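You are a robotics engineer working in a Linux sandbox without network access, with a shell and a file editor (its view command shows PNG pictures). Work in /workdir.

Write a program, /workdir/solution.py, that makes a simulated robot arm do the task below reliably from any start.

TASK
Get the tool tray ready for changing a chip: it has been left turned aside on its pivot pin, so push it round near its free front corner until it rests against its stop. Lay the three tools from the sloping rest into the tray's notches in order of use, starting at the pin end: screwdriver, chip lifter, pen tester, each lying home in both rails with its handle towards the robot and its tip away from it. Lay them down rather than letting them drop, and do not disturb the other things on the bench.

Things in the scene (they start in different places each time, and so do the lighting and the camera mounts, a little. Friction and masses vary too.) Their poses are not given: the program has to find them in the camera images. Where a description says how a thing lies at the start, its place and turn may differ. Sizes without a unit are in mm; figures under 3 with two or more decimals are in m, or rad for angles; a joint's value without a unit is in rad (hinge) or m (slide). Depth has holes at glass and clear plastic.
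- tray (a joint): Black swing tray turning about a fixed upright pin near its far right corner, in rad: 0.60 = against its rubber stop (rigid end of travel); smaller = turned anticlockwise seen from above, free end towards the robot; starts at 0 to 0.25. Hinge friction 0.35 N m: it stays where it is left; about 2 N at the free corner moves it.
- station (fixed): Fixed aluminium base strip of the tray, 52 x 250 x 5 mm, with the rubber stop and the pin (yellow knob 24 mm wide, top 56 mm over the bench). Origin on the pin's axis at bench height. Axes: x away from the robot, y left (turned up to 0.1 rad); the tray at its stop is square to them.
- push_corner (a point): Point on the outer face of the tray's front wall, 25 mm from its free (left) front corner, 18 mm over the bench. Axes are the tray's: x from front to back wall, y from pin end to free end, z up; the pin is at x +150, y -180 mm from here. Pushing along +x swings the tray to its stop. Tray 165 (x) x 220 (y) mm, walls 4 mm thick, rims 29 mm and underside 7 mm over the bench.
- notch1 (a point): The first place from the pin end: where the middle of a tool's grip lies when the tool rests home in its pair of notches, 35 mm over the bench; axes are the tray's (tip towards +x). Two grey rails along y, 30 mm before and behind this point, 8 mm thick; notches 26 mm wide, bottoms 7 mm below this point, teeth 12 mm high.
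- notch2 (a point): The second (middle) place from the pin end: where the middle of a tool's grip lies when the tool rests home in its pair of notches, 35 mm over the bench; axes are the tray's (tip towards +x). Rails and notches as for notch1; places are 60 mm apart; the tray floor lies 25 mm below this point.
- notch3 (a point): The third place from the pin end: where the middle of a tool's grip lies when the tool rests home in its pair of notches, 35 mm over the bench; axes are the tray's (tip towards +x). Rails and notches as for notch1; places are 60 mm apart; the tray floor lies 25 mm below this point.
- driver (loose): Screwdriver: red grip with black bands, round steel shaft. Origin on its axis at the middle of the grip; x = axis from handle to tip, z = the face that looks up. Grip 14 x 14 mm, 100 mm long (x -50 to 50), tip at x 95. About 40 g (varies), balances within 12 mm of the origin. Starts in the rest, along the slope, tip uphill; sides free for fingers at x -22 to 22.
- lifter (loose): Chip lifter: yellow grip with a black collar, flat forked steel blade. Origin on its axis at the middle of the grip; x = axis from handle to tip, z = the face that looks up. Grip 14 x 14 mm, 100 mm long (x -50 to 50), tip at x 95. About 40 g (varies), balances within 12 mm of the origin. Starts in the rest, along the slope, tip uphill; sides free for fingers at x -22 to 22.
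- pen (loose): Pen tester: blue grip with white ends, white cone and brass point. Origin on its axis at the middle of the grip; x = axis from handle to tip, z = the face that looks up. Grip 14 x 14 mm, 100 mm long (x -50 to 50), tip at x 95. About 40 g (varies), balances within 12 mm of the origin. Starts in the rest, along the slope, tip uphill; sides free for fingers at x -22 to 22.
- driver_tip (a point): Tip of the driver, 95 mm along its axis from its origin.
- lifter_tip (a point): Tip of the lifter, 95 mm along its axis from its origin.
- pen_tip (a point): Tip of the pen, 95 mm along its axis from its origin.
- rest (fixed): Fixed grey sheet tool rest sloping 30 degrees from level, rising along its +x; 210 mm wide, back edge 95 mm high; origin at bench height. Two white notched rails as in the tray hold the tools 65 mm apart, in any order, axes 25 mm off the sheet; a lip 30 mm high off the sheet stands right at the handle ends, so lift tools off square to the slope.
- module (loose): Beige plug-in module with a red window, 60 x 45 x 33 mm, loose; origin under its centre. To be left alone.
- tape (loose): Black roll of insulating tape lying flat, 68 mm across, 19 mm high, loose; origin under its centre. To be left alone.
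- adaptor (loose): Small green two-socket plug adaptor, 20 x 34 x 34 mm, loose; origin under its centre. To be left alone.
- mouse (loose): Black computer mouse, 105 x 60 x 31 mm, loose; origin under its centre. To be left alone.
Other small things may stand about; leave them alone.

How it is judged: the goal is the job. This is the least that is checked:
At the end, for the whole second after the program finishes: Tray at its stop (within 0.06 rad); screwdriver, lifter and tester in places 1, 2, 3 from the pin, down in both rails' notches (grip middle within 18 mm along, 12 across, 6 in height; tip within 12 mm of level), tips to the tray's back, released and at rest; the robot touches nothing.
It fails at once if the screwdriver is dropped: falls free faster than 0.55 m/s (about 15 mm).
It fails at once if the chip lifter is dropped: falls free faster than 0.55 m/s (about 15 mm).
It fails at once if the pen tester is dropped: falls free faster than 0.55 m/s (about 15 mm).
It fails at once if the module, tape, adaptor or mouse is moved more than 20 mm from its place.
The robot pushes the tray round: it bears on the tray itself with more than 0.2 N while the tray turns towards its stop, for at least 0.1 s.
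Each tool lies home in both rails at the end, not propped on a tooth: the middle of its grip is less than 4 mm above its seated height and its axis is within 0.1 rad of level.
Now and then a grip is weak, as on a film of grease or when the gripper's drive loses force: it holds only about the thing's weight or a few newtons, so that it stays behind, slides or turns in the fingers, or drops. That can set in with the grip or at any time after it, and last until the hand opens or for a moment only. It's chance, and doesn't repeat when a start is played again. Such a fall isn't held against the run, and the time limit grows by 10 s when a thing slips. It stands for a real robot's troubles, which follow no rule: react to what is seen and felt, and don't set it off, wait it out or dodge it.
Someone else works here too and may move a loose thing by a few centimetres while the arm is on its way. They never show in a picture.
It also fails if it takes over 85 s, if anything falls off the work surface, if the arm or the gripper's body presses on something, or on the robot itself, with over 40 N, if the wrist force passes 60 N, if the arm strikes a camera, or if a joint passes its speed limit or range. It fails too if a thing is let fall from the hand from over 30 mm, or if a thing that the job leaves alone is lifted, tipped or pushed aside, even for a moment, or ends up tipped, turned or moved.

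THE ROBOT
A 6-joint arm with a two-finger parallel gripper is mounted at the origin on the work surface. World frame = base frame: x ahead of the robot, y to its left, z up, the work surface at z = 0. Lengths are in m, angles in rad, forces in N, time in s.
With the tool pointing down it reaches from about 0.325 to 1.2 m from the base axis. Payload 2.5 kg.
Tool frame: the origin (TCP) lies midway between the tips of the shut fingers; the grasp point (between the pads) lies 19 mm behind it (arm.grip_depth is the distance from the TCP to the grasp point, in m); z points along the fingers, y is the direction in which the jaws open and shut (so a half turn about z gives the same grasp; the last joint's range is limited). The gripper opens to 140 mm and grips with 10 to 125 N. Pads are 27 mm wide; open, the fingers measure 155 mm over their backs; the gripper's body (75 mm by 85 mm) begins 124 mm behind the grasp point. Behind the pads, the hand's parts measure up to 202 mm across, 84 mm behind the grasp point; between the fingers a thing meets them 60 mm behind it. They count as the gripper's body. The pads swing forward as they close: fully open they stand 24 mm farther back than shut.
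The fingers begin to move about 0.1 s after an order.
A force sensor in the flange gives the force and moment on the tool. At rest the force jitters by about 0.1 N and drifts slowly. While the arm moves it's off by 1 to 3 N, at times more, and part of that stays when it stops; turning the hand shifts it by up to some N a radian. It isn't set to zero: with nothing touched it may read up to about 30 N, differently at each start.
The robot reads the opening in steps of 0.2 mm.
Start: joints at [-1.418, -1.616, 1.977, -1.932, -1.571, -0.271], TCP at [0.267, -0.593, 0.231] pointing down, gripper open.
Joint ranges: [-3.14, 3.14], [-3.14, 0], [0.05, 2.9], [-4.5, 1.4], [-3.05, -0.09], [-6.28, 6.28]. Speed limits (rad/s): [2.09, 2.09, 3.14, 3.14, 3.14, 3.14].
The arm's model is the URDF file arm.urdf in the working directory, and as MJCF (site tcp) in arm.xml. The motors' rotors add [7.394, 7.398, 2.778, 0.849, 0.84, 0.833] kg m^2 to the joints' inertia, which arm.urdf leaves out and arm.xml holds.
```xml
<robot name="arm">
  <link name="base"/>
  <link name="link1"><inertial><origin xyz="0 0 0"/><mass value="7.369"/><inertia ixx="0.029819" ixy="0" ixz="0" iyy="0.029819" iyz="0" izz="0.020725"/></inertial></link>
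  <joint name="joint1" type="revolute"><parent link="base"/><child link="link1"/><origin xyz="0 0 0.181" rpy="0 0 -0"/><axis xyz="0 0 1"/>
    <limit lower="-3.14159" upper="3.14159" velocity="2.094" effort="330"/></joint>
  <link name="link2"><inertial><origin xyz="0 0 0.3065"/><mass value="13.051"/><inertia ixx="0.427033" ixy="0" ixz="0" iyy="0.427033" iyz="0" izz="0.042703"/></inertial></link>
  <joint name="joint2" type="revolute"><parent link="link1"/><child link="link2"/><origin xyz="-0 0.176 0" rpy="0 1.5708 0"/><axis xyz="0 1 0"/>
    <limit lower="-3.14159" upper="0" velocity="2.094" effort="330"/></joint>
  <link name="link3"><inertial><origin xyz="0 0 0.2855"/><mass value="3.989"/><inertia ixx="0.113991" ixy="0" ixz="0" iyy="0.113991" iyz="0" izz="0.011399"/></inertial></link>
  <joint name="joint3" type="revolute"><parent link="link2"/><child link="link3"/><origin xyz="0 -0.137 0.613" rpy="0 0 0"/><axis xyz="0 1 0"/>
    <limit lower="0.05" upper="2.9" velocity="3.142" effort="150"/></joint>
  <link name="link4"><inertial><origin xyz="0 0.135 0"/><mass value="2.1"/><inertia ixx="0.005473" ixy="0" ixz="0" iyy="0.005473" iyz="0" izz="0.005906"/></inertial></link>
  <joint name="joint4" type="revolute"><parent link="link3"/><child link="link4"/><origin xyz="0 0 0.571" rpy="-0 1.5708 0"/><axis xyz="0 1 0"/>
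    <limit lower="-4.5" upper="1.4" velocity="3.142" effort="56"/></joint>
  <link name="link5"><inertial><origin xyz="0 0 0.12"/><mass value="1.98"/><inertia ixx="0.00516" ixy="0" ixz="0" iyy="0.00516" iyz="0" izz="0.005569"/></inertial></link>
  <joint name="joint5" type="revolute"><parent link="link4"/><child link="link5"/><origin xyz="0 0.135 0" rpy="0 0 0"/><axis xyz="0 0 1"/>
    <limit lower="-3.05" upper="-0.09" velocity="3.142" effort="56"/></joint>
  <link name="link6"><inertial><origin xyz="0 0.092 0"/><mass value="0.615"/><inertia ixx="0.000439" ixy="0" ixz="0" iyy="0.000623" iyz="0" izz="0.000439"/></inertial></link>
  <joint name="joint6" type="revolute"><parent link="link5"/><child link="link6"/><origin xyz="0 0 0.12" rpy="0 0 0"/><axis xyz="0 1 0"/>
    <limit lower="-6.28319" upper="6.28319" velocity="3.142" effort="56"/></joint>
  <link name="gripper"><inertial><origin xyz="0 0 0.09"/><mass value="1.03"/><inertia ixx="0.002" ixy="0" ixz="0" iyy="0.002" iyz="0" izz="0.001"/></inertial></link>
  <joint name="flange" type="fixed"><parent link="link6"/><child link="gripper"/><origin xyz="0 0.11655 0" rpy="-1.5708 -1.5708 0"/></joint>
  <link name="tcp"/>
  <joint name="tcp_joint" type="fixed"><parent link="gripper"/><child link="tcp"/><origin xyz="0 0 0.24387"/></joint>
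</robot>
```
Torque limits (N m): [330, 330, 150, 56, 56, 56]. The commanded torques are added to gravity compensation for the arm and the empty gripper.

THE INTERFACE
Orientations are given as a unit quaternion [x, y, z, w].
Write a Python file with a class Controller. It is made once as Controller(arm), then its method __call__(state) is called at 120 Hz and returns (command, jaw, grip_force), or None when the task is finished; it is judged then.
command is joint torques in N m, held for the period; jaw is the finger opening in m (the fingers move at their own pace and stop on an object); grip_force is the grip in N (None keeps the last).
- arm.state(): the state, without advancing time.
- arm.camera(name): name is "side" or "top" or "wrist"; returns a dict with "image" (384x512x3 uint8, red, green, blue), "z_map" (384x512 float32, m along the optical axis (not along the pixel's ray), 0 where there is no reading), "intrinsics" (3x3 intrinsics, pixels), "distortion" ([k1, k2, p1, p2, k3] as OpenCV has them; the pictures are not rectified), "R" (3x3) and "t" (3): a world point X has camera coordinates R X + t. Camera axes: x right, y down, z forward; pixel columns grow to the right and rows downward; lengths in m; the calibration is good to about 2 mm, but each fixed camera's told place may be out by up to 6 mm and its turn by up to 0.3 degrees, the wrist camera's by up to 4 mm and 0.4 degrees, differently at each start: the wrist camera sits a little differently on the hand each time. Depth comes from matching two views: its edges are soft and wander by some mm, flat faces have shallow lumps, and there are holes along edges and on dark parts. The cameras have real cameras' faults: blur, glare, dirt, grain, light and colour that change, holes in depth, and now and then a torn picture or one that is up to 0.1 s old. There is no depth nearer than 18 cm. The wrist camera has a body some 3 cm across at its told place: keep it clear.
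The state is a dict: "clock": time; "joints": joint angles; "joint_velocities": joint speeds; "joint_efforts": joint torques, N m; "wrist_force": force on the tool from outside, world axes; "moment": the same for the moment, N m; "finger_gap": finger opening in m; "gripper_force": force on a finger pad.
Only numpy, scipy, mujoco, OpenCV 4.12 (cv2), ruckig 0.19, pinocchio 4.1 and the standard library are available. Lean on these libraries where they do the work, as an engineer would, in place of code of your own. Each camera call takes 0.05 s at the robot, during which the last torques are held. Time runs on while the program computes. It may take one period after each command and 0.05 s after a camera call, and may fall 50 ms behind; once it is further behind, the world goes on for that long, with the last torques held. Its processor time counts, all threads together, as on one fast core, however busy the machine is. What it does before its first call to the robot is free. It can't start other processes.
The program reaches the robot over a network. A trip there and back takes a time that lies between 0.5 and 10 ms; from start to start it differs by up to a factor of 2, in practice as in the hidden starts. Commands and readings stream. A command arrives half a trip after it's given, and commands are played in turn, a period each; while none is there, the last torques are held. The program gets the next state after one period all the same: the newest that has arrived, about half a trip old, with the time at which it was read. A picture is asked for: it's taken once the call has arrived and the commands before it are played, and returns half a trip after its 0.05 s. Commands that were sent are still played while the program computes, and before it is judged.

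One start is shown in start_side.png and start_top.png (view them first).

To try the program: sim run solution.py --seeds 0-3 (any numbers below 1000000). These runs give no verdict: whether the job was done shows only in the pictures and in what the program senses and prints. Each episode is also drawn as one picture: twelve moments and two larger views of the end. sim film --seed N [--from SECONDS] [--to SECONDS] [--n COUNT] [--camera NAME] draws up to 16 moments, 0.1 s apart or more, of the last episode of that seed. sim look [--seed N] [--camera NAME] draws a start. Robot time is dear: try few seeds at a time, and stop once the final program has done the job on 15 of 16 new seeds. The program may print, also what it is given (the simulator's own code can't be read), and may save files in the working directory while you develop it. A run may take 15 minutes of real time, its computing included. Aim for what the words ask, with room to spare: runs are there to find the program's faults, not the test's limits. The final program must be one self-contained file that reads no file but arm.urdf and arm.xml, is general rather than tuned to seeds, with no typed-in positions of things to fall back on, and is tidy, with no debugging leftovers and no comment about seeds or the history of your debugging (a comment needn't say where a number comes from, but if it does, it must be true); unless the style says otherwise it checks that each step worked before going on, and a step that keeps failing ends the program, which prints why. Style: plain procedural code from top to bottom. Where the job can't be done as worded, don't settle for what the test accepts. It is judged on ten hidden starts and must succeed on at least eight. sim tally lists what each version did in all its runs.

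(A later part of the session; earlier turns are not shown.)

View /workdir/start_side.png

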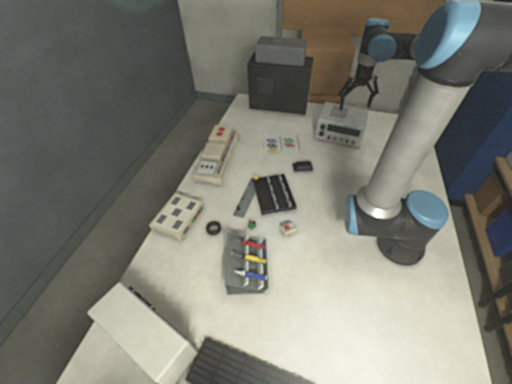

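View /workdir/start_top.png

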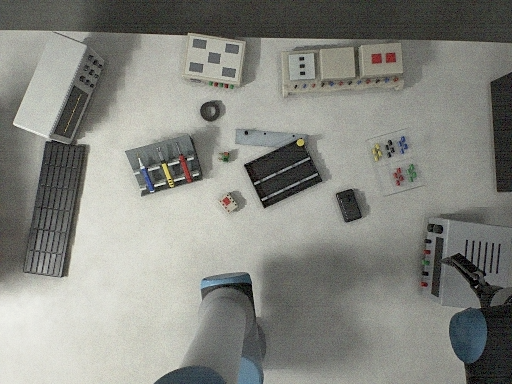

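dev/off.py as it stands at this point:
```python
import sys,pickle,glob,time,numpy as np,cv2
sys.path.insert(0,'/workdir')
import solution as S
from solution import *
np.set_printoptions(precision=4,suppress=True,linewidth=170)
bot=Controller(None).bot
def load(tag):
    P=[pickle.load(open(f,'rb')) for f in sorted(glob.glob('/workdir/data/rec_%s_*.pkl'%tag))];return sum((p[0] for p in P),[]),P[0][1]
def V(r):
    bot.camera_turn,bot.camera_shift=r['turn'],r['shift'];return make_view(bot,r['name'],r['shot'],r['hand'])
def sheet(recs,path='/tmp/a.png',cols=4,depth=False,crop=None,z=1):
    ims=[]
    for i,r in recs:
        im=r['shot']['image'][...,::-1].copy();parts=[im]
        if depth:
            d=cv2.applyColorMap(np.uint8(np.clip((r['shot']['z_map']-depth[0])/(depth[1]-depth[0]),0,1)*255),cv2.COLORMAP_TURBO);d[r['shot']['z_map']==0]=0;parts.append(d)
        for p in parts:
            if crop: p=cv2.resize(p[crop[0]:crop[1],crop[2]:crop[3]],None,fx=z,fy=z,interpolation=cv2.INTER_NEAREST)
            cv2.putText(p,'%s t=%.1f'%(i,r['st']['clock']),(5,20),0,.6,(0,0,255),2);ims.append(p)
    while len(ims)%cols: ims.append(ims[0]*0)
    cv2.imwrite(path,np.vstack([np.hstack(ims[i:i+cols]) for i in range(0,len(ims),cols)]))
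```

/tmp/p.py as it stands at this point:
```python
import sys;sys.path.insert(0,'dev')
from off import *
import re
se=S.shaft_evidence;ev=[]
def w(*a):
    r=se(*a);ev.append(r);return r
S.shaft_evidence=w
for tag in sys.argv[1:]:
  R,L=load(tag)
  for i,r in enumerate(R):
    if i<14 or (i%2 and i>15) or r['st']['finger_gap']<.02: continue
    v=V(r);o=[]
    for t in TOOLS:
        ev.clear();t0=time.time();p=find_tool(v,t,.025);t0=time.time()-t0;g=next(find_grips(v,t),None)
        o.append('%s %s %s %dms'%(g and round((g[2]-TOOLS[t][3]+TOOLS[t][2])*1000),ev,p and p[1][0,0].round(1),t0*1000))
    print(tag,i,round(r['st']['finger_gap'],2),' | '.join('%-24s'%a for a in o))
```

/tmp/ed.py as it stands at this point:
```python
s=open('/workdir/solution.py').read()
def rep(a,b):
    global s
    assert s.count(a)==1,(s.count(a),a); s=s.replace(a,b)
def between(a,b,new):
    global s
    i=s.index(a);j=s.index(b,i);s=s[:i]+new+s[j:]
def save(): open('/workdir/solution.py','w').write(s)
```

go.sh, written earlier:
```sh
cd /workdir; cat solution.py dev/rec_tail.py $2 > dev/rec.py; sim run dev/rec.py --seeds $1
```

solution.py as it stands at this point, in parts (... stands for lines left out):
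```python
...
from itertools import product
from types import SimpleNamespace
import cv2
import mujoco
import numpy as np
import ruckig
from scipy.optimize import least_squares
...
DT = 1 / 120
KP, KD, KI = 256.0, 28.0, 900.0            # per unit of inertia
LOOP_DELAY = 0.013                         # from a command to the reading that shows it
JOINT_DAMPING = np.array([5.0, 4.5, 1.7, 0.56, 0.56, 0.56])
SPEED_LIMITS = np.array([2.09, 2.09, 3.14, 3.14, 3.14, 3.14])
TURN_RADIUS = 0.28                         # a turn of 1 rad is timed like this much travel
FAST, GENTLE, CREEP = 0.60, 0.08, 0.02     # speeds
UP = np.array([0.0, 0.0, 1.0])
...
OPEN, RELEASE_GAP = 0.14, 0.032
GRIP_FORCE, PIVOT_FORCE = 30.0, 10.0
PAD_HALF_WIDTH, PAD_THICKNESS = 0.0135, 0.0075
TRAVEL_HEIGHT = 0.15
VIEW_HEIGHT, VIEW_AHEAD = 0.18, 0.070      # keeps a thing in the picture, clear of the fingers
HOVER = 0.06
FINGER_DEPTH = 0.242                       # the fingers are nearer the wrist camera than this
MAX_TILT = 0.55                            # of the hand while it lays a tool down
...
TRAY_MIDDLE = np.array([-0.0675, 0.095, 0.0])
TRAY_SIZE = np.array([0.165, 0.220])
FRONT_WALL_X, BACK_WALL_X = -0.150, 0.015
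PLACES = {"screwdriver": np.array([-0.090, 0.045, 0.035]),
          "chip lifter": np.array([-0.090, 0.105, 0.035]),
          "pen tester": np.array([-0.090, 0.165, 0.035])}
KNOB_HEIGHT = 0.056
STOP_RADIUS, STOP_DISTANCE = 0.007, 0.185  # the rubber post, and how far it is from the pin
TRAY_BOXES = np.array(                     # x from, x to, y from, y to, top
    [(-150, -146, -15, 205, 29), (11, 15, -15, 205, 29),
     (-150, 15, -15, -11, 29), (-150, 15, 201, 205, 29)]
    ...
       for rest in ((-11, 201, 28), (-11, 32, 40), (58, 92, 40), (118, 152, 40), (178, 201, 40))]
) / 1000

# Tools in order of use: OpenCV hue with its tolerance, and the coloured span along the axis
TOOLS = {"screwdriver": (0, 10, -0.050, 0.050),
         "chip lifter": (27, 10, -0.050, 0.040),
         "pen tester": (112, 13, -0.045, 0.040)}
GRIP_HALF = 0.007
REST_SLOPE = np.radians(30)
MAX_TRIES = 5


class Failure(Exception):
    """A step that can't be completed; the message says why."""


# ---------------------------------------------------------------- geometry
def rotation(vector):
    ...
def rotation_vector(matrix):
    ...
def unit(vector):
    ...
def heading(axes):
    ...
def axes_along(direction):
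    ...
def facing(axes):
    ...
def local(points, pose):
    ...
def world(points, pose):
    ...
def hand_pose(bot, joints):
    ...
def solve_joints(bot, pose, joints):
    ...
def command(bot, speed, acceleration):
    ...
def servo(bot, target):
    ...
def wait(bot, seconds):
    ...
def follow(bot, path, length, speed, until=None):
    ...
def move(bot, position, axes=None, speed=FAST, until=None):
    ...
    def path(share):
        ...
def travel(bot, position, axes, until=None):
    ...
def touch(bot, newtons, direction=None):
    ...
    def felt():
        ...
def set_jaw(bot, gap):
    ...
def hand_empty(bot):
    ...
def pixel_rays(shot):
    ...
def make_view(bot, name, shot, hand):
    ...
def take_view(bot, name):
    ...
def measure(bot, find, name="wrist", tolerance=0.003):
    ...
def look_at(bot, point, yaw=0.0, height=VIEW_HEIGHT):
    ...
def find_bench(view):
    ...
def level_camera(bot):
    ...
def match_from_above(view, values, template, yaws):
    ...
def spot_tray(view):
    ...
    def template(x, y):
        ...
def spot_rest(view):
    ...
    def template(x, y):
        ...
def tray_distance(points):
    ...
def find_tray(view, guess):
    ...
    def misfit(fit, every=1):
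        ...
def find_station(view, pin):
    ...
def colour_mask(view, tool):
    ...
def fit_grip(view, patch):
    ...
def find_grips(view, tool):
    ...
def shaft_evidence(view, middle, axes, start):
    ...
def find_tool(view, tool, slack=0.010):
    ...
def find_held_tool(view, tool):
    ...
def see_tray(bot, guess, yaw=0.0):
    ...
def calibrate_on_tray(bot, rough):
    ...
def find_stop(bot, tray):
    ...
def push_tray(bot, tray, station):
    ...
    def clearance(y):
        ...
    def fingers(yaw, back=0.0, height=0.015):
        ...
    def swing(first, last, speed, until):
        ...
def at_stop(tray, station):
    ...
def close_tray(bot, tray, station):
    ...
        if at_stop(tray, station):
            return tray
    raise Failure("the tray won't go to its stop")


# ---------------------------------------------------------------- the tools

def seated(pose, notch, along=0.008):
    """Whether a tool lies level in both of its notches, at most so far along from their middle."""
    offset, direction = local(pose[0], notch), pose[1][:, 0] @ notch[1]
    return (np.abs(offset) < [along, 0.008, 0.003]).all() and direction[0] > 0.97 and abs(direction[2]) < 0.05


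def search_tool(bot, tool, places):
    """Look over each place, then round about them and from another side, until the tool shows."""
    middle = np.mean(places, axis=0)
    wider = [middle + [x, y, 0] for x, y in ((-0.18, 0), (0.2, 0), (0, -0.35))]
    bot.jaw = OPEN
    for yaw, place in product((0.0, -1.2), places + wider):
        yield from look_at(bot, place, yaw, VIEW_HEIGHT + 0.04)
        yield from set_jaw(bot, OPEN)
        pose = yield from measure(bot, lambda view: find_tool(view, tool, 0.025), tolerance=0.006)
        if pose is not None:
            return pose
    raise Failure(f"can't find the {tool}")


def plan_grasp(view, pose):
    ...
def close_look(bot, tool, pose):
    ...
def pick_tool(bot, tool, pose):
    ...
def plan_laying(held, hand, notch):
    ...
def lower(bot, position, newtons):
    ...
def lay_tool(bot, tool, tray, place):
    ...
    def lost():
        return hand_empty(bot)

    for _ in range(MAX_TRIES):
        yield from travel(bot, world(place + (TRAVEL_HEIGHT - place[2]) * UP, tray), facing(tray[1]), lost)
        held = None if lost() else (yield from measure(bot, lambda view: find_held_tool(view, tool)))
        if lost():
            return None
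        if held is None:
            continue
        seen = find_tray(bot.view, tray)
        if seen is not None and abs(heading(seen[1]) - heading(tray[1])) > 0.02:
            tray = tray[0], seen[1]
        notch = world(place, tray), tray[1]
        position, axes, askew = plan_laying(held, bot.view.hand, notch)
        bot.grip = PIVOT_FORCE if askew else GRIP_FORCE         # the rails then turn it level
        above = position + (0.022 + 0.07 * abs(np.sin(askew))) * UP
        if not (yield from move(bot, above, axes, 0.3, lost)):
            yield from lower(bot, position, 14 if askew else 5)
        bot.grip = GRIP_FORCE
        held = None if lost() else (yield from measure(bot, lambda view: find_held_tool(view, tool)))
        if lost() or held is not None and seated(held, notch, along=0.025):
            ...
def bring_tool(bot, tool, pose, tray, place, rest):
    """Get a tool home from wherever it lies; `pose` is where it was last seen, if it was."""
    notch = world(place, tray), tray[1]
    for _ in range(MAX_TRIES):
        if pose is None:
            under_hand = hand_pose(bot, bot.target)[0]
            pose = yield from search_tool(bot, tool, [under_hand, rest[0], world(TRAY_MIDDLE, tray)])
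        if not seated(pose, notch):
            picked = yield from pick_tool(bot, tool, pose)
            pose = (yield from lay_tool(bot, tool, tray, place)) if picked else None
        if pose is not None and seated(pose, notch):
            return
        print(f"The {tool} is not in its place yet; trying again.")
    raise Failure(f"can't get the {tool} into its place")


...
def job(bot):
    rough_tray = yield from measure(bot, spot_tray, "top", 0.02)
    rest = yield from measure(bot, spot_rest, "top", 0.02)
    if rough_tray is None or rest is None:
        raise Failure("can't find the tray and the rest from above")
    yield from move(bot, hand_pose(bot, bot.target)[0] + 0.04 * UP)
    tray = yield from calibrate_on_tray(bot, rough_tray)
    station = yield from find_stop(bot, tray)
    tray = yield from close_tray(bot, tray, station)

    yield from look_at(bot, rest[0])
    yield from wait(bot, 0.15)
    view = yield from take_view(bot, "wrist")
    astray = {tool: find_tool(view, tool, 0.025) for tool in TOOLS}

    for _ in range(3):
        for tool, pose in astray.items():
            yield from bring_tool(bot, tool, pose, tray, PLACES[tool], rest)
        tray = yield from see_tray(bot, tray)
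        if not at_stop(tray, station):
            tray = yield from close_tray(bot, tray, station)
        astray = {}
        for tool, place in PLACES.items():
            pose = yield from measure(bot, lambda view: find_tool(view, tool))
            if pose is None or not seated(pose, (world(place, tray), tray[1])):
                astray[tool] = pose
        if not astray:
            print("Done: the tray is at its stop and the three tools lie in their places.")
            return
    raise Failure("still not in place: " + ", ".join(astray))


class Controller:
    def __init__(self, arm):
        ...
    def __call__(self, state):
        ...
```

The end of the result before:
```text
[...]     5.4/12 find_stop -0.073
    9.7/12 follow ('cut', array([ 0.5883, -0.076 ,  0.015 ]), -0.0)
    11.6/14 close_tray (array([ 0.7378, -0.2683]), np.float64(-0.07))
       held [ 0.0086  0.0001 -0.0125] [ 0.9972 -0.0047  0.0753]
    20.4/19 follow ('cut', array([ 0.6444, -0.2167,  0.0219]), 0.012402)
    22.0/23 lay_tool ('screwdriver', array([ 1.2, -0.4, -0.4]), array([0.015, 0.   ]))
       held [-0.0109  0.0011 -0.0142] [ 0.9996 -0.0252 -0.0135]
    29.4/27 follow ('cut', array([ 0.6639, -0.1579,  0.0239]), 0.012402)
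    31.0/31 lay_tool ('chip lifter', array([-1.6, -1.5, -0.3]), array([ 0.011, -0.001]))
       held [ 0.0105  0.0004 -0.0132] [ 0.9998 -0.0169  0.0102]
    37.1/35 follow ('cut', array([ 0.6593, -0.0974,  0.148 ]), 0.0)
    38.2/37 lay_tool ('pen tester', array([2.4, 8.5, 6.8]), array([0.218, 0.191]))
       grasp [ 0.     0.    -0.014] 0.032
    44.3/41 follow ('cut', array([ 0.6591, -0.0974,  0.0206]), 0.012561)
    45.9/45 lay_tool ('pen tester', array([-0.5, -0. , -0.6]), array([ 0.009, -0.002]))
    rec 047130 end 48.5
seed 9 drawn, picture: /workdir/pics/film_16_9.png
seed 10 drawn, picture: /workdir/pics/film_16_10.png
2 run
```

```bash
cd /workdir; cat > dev/fault_pitch.py <<'E'

# development only: grip askew, from the rest (tip up) and again from the tray (tip down)
_A = [0.5, -0.45, 0.72, -0.72]; _n = {'k': 0}
_cl, _pg2, _bt = close_look, plan_grasp, bring_tool
def close_look(bot, tool, pose):
    p = yield from _cl(bot, tool, pose); k = _n['k']; _n['k'] += 1
    if p is None or k >= 4: return p
    EV.append('FAULT pitch %.2f' % _A[k]); return p[0], p[1] @ rotation([0, _A[k], 0])
def plan_grasp(view, pose):
    return (np.array([0, 0, -0.011]), 0.04) if _n['k'] <= 4 else _pg2(view, pose)
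def bring_tool(bot, tool, pose, tray, place, rest):
    yield from _bt(bot, tool, pose, tray, place, rest)
    if _n['k'] < 4:
        yield from pick_tool(bot, tool, (world(place, tray), tray[1])); yield from lay_tool(bot, tool, tray, place)
E
sh dev/go.sh 11 dev/fault_pitch.py
```

```text
seed 11: ran (73.58 s, 0.2 s of it while the program computed)
  peaks (forces smoothed over 0.04 s; joint_speed as a share of its limit): {'wrist_N': 13.12, 'joint_speed': 0.7}
  printed:
    Done: the tray is at its stop and the three tools lie in their places.
    5.1/10 calibrate_on_tray (array([ 0.6621, -0.3286]), np.float64(0.469), array([ 0.0039, -0.    , -0.0018]))
    5.5/12 find_stop -0.098
    10.1/12 follow ('cut', array([ 0.518 , -0.1327,  0.015 ]), 0.0)
    12.0/14 close_tray (array([ 0.6623, -0.3284]), np.float64(-0.098))
    FAULT pitch 0.50
       held [ 0.0002 -0.     -0.0117] [ 0.8878 -0.0205 -0.4598]
    20.3/19 follow ('cut', array([ 0.5716, -0.2743,  0.0253]), 0.012561)
    21.9/23 lay_tool ('screwdriver', array([-2.6,  0.7,  0.1]), array([0.008, 0.001]))
    FAULT pitch -0.45
       held [ 0.0011  0.0002 -0.008 ] [ 0.8698 -0.0315  0.4924]
    29.4/27 follow ('cut', array([ 0.5807, -0.2752,  0.0281]), 0.012084)
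    31.0/31 lay_tool ('screwdriver', array([ 1. , -0.3,  0.3]), array([0.019, 0.002]))
    FAULT pitch 0.72
       held [-0.0058  0.0006 -0.0064] [ 0.7436 -0.0552 -0.6663]
    41.5/40 lay_tool ('chip lifter', array([-4.5, -0.9,  0.1]), array([0.019, 0.005]))
    FAULT pitch -0.72
       held [ 0.005   0.0002 -0.0075] [ 0.74   -0.0362  0.6717]
       held [ 0.0068  0.0004 -0.0103] [ 0.8157 -0.0347  0.5775]
       held [ 0.0067  0.0003 -0.0108] [ 0.8219 -0.0349  0.5686]
    60.6/56 lay_tool ('chip lifter', array([ 8. , -1.7,  0.2]), array([0.005, 0.003]))
    68.0/60 follow ('cut', array([ 0.5879, -0.1554,  0.021 ]), 0.012561)
    69.5/64 lay_tool ('pen tester', array([-0.7,  0.5,  0.1]), array([0.004, 0.003]))
    rec 005806 end 72.2
seed 11 drawn, picture: /workdir/pics/film_17_11.png
1 run
```

```bash
cd /workdir; cat > /tmp/p.py <<'E'
import sys;sys.path.insert(0,'dev')
from off import *
R,L=load('005806')
for i in range(33,56):
    v=V(R[i]);h=find_held_tool(v,'chip lifter');print(i,round(R[i]['st']['clock'],1),v.hand[0],R[i]['st']['wrist_force'],h and (h[0],h[1][:,0]))
sheet([(i,R[i]) for i in (34,36,42,44,46,52)],depth=(.18,.33),crop=(60,384,130,400),z=1.25,cols=6)
E
python3 /tmp/p.py; sim film --seed 11 --from 46 --to 61 --n 12
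```

View /tmp/a.png

```text
33 37.2 [ 0.5829 -0.2152  0.15  ] [-1.809   3.1818 -2.697 ] (array([ 0.577 , -0.2153,  0.1562]), array([ 0.7457, -0.0166,  0.666 ]))
34 37.3 [ 0.5827 -0.2153  0.1498] [-2.0682  3.3661 -2.9952] (array([ 0.5769, -0.2155,  0.1563]), array([ 0.7456, -0.019 ,  0.6661]))
35 40.1 [ 0.5778 -0.2155  0.0244] [3.1845 2.068  4.7292] (array([ 0.5774, -0.2165,  0.0366]), array([ 0.9974, -0.0557,  0.0449]))
36 40.2 [ 0.5778 -0.2155  0.0244] [3.1273 2.1405 3.7293] (array([ 0.5906, -0.2171,  0.0373]), array([ 0.9981, -0.0573,  0.0234]))
37 40.4 [ 0.5778 -0.2156  0.0244] [3.3442 2.0976 4.1069] (array([ 0.5776, -0.2164,  0.0369]), array([ 0.9975, -0.057 ,  0.0428]))
38 41.4 [ 0.6164 -0.2194  0.0875] [ 0.5005  2.4428 -4.4469] None
39 41.5 [ 0.6165 -0.2194  0.0875] [ 0.3407  2.1897 -5.0325] None
40 43.5 [ 0.5829 -0.2152  0.095 ] [-1.3472  2.3455 -2.1451] (array([ 0.5817, -0.2155,  0.0351]), array([ 0.9961, -0.0877, -0.    ]))
41 43.6 [ 0.583  -0.2153  0.0951] [-1.7271  2.4914 -2.4719] None
42 47.5 [ 0.5829 -0.2151  0.15  ] [-2.0889  2.9935 -2.4647] (array([ 0.5879, -0.2158,  0.1574]), array([ 0.7388, -0.0363, -0.6729]))
43 47.7 [ 0.583  -0.2152  0.1499] [-1.8737  2.7524 -3.041 ] (array([ 0.588 , -0.2158,  0.1575]), array([ 0.7409, -0.0356, -0.6707]))
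44 50.5 [ 0.5895 -0.2165  0.0243] [-7.0126  2.931   6.9632] (array([ 0.5898, -0.2171,  0.0367]), array([ 0.9962, -0.0626, -0.0611]))
45 50.6 [ 0.5895 -0.2165  0.0243] [-7.5512  3.4012  8.0299] (array([ 0.5898, -0.2171,  0.0366]), array([ 0.9961, -0.0644, -0.061 ]))
46 52.2 [ 0.5829 -0.2152  0.15  ] [-2.0174  2.9321 -2.8343] (array([ 0.5897, -0.2162,  0.1602]), array([ 0.8139, -0.0447, -0.5793]))
47 52.3 [ 0.583  -0.2152  0.15  ] [-1.8131  2.63   -2.8675] (array([ 0.5897, -0.2162,  0.1603]), array([ 0.8162, -0.0451, -0.576 ]))
48 54.9 [ 0.5928 -0.2166  0.0236] [-6.8415  3.9729  6.2679] (array([ 0.5926, -0.2171,  0.0363]), array([ 0.9968, -0.0624, -0.0496]))
49 55.0 [ 0.5928 -0.2166  0.0236] [-6.2712  4.3316  5.4622] (array([ 0.5927, -0.2171,  0.0365]), array([ 0.9965, -0.0634, -0.0554]))
50 56.6 [ 0.583  -0.2152  0.1501] [-1.5334  2.9577 -2.2319] (array([ 0.5896, -0.2162,  0.161 ]), array([ 0.8213, -0.0446, -0.5687]))
51 56.8 [ 0.583  -0.2152  0.1502] [-2.0947  2.8657 -2.7027] (array([ 0.5896, -0.2162,  0.1609]), array([ 0.8215, -0.0467, -0.5683]))
52 59.3 [ 0.5928 -0.2169  0.0233] [-8.3257  4.0134  6.8323] (array([ 0.5933, -0.2175,  0.0363]), array([ 0.9971, -0.0622, -0.0448]))
53 59.5 [ 0.5928 -0.2169  0.0233] [-6.8792  3.3989  6.0944] (array([ 0.5932, -0.2174,  0.0363]), array([ 0.9973, -0.0619, -0.0403]))
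54 60.5 [ 0.5541 -0.2131  0.0861] [-4.5654  3.4622 -2.3926] None
55 60.6 [ 0.5542 -0.213   0.0863] [-4.2815  3.5015 -2.1091] None
picture: /workdir/pics/part_0_11.png
```

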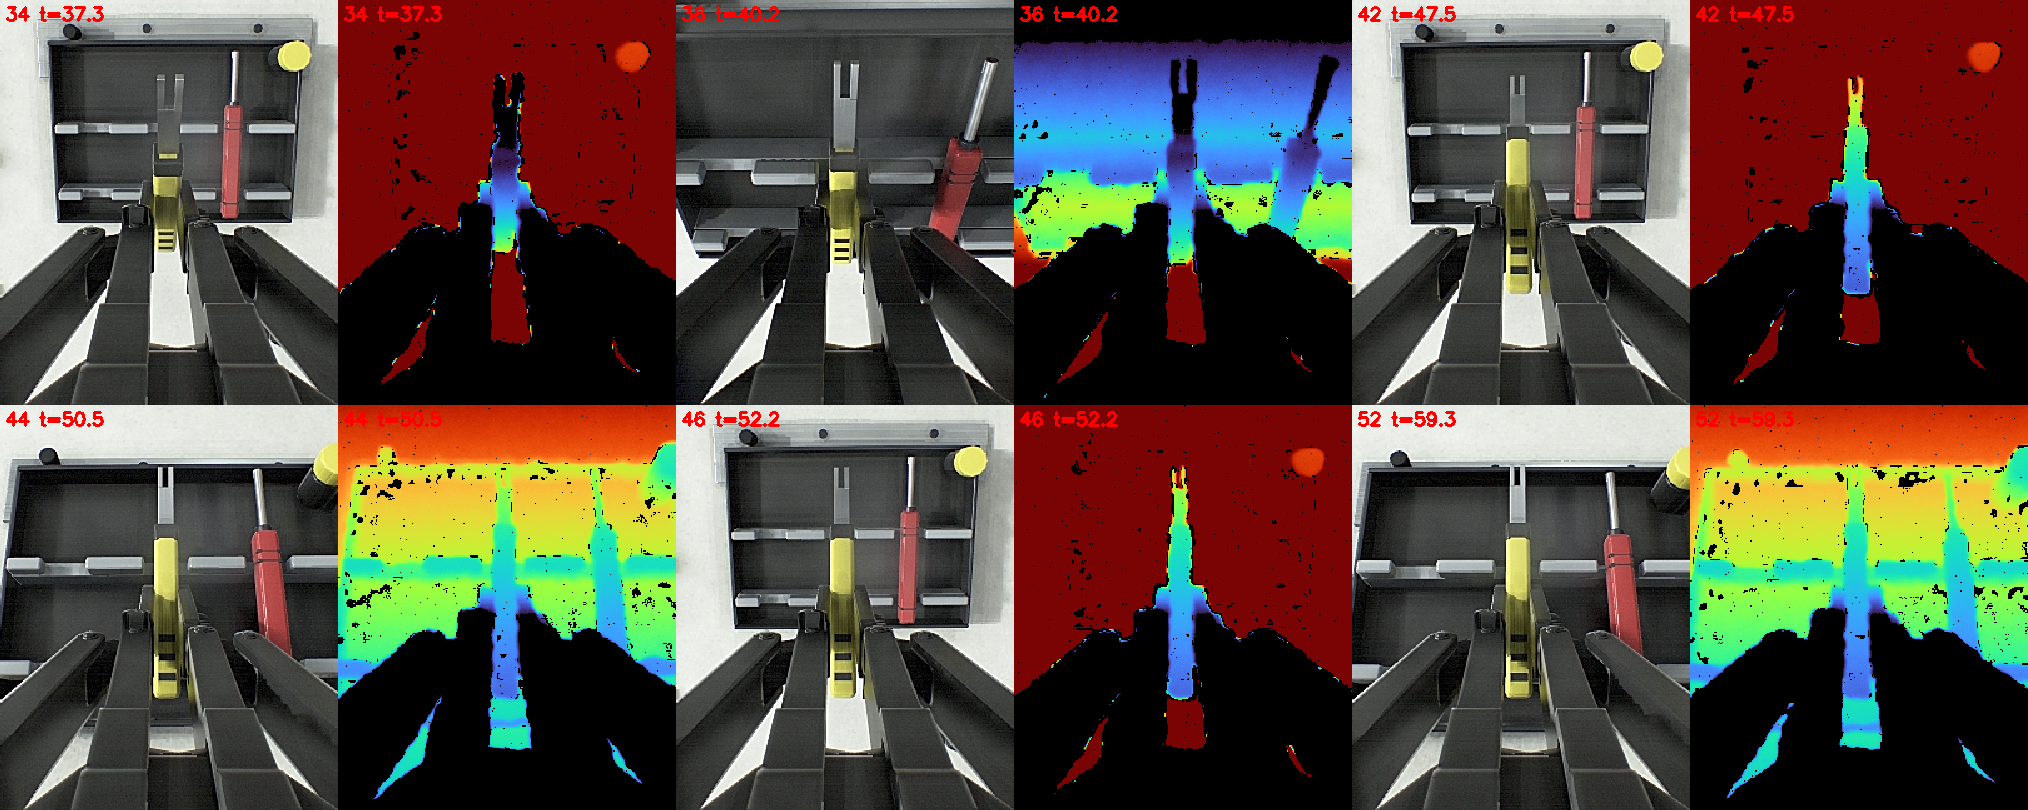

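```bash
cd /workdir; cat > /tmp/e.py <<'E'
from ed import *
between("def seated(","def search_tool",'''def lies_in(pose, notch, limits):
    """Whether a tool lies in both of its notches, tip to the back, to within limits."""
    offset, direction = local(pose[0], notch), pose[1][:, 0] @ notch[1]
    return direction[0] > 0.97 and (np.abs(np.r_[offset, direction[2]]) < limits).all()


''')
rep("seated(held, notch, along=0.025)","lies_in(held, notch, SUPPORTED)")
s=__import__('ed').s
rep("if not seated(pose, notch):","if not lies_in(pose, notch, HOME):")
rep("and seated(pose, notch):","and lies_in(pose, notch, HOME):")
rep("not seated(pose, (world(place, tray), tray[1]))","not lies_in(pose, (world(place, tray), tray[1]), HOME)")
rep("GRIP_HALF = 0.007\n","""GRIP_HALF = 0.007
HOME = (0.009, 0.008, 0.0025, 0.04)        # how far a laid tool may be off: along, across, up, pitch
SUPPORTED = (0.025, 0.008, 0.004, 0.10)    # the same, for it to be safe to let go
""")
save()
E
python3 /tmp/e.py; sed -i "s/^_trace('follow'.*/_trace('follow', lambda b, a, r: ('cut', hand_pose(b, b.target)[0], b.state['finger_gap']) if r and hand_pose(b, b.target)[0][2] > .0225 else None)/" dev/rec_tail.py; rm data/rec_0[1-4]*; sh dev/go.sh 12-19 | grep -v -e drawn -e find_stop
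```

```text
seed 12: ran (44.71 s, 0.36 s of it while the program computed)
  peaks (forces smoothed over 0.04 s; joint_speed as a share of its limit): {'wrist_N': 10.54, 'joint_speed': 0.69}
  printed:
    Done: the tray is at its stop and the three tools lie in their places.
    5.4/10 calibrate_on_tray (array([ 0.6596, -0.2612]), np.float64(0.447), array([-0.0005,  0.0007,  0.0024]))
    12.1/14 close_tray (array([ 0.6601, -0.2613]), np.float64(-0.066))
    22.1/23 lay_tool ('screwdriver', array([ 0.1, -0.5, -0.1]), array([-0.003,  0.001]))
    31.2/31 lay_tool ('chip lifter', array([ 0.4, -0.6,  0.1]), array([-0.005,  0.002]))
    40.6/39 lay_tool ('pen tester', array([-0.6, -0.4, -0.2]), array([-0.002, -0.003]))
    rec 030050 end 43.3
seed 13: ran (45.11 s, 0.29 s of it while the program computed)
  peaks (forces smoothed over 0.04 s; joint_speed as a share of its limit): {'wrist_N': 9.43, 'joint_speed': 0.69}
  printed:
    Done: the tray is at its stop and the three tools lie in their places.
    5.4/10 calibrate_on_tray (array([ 0.6529, -0.1762]), np.float64(0.536), array([ 0.0018, -0.0015,  0.0015]))
    12.4/14 close_tray (array([ 0.6529, -0.1758]), np.float64(-0.053))
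    22.2/23 lay_tool ('screwdriver', array([-0.4,  0.7,  0.1]), array([0.   , 0.003]))
       held [-0.0007  0.0001 -0.0133] [ 0.9978 -0.0099  0.0649]
    31.7/31 lay_tool ('chip lifter', array([0.8, 0. , 0.2]), array([0.002, 0.001]))
    41.0/39 lay_tool ('pen tester', array([-0.7,  0.7,  0.1]), array([0.002, 0.001]))
    rec 009798 end 43.8
seed 14: ran (45.15 s, 0.41 s of it while the program computed)
  peaks (forces smoothed over 0.04 s; joint_speed as a share of its limit): {'wrist_N': 10.45, 'joint_speed': 0.69}
  printed:
    Done: the tray is at its stop and the three tools lie in their places.
    5.3/10 calibrate_on_tray (array([ 0.6757, -0.3438]), np.float64(0.507), array([ 0.0026, -0.0012, -0.0004]))
    11.7/14 close_tray (array([ 0.6761, -0.343 ]), np.float64(0.071))
    16.7/17 pick_tool ('screwdriver', True, 0.012879, 21.454579532146454)
    22.4/23 lay_tool ('screwdriver', array([-0.4,  0.5,  0.3]), array([0.   , 0.001]))
    32.0/31 lay_tool ('chip lifter', array([0.7, 0.2, 0.4]), array([0.004, 0.002]))
    41.2/39 lay_tool ('pen tester', array([-0.8,  0.6,  0.1]), array([ 0.   , -0.002]))
    rec 041050 end 43.8
seed 15: ran (45.45 s, 0.23 s of it while the program computed)
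  peaks (forces smoothed over 0.04 s; joint_speed as a share of its limit): {'wrist_N': 10.88, 'joint_speed': 0.69}
  printed:
    Done: the tray is at its stop and the three tools lie in their places.
    5.2/10 calibrate_on_tray (array([ 0.6628, -0.2623]), np.float64(0.367), array([-0.0005,  0.0035,  0.0036]))
    11.8/14 close_tray (array([ 0.6627, -0.2623]), np.float64(-0.091))
    21.8/23 lay_tool ('screwdriver', array([-0. ,  0.4, -0.5]), array([ 0.001, -0.001]))
    31.6/31 lay_tool ('chip lifter', array([ 0.8,  0.1, -0.4]), array([ 0.002, -0.   ]))
    41.4/39 lay_tool ('pen tester', array([-0.2,  0.3, -0.6]), array([ 0.003, -0.002]))
    rec 014727 end 44.1
seed 16: ran (45.03 s, 0.28 s of it while the program computed)
  peaks (forces smoothed over 0.04 s; joint_speed as a share of its limit): {'wrist_N': 9.4, 'joint_speed': 0.7}
  printed:
    Done: the tray is at its stop and the three tools lie in their places.
    5.2/10 calibrate_on_tray (array([ 0.6918, -0.2797]), np.float64(0.413), array([ 0.0029,  0.0018, -0.0002]))
    11.6/14 close_tray (array([ 0.6927, -0.2793]), np.float64(-0.031))
    21.9/23 lay_tool ('screwdriver', array([-1.1, -0.3,  0.6]), array([0.002, 0.003]))
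       held [-0.0014  0.0003 -0.0133] [0.9989 0.0029 0.0459]
    29.9/27 follow ('cut', array([ 0.6079, -0.1716,  0.0231]), 0.012084)
    31.4/31 lay_tool ('chip lifter', array([ 0.8, -0.8,  0.6]), array([0.006, 0.004]))
    41.0/39 lay_tool ('pen tester', array([-0.6, -0.3,  0.4]), array([0.004, 0.   ]))
    rec 000894 end 43.7
seed 17: ran (45.54 s, 0.19 s of it while the program computed)
  peaks (forces smoothed over 0.04 s; joint_speed as a share of its limit): {'wrist_N': 11.97, 'joint_speed': 0.7}
  printed:
    Done: the tray is at its stop and the three tools lie in their places.
    5.2/10 calibrate_on_tray (array([ 0.6624, -0.2956]), np.float64(0.513), array([-0.0016,  0.0014,  0.0028]))
    12.1/14 close_tray (array([ 0.6625, -0.295 ]), np.float64(-0.032))
    22.2/23 lay_tool ('screwdriver', array([ 0.1, -0.1,  0. ]), array([ 0.006, -0.001]))
    31.8/31 lay_tool ('chip lifter', array([ 1.5, -1. ,  0.1]), array([ 0.025, -0.   ]))
    41.5/39 lay_tool ('pen tester', array([-0.6, -0.4, -0. ]), array([ 0.016, -0.004]))
    rec 011078 end 44.2
seed 18: ran (44.67 s, 0.33 s of it while the program computed)
  peaks (forces smoothed over 0.04 s; joint_speed as a share of its limit): {'wrist_N': 9.67, 'joint_speed': 0.69}
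  printed:
    Done: the tray is at its stop and the three tools lie in their places.
    5.3/10 calibrate_on_tray (array([ 0.6531, -0.3204]), np.float64(0.269), array([ 0.0032, -0.0003,  0.0035]))
    11.5/14 close_tray (array([ 0.6532, -0.3202]), np.float64(-0.091))
    21.6/23 lay_tool ('screwdriver', array([ 0.4,  0.5, -0.4]), array([-0.005,  0.003]))
    30.9/31 lay_tool ('chip lifter', array([-0.8,  0.3, -0.4]), array([-0.003,  0.003]))
    40.6/39 lay_tool ('pen tester', array([ 0.2,  0.2, -0.7]), array([-0.003, -0.002]))
    rec 019559 end 43.3
seed 19: ran (45.03 s, 0.35 s of it while the program computed)
  peaks (forces smoothed over 0.04 s; joint_speed as a share of its limit): {'wrist_N': 10.38, 'joint_speed': 0.69}
  printed:
    Done: the tray is at its stop and the three tools lie in their places.
    5.4/10 calibrate_on_tray (array([ 0.6502, -0.2233]), np.float64(0.429), array([0.0025, 0.002 , 0.0001]))
    12.1/14 close_tray (array([ 0.6503, -0.223 ]), np.float64(-0.096))
    22.2/23 lay_tool ('screwdriver', array([-0.2,  0.6,  0.1]), array([-0.01 ,  0.001]))
    31.4/31 lay_tool ('chip lifter', array([-0.5,  0.4,  0. ]), array([-0.004,  0.006]))
    41.0/39 lay_tool ('pen tester', array([-1.1,  0.9,  0.2]), array([-0.001,  0.004]))
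    rec 032830 end 43.7
8 run
```

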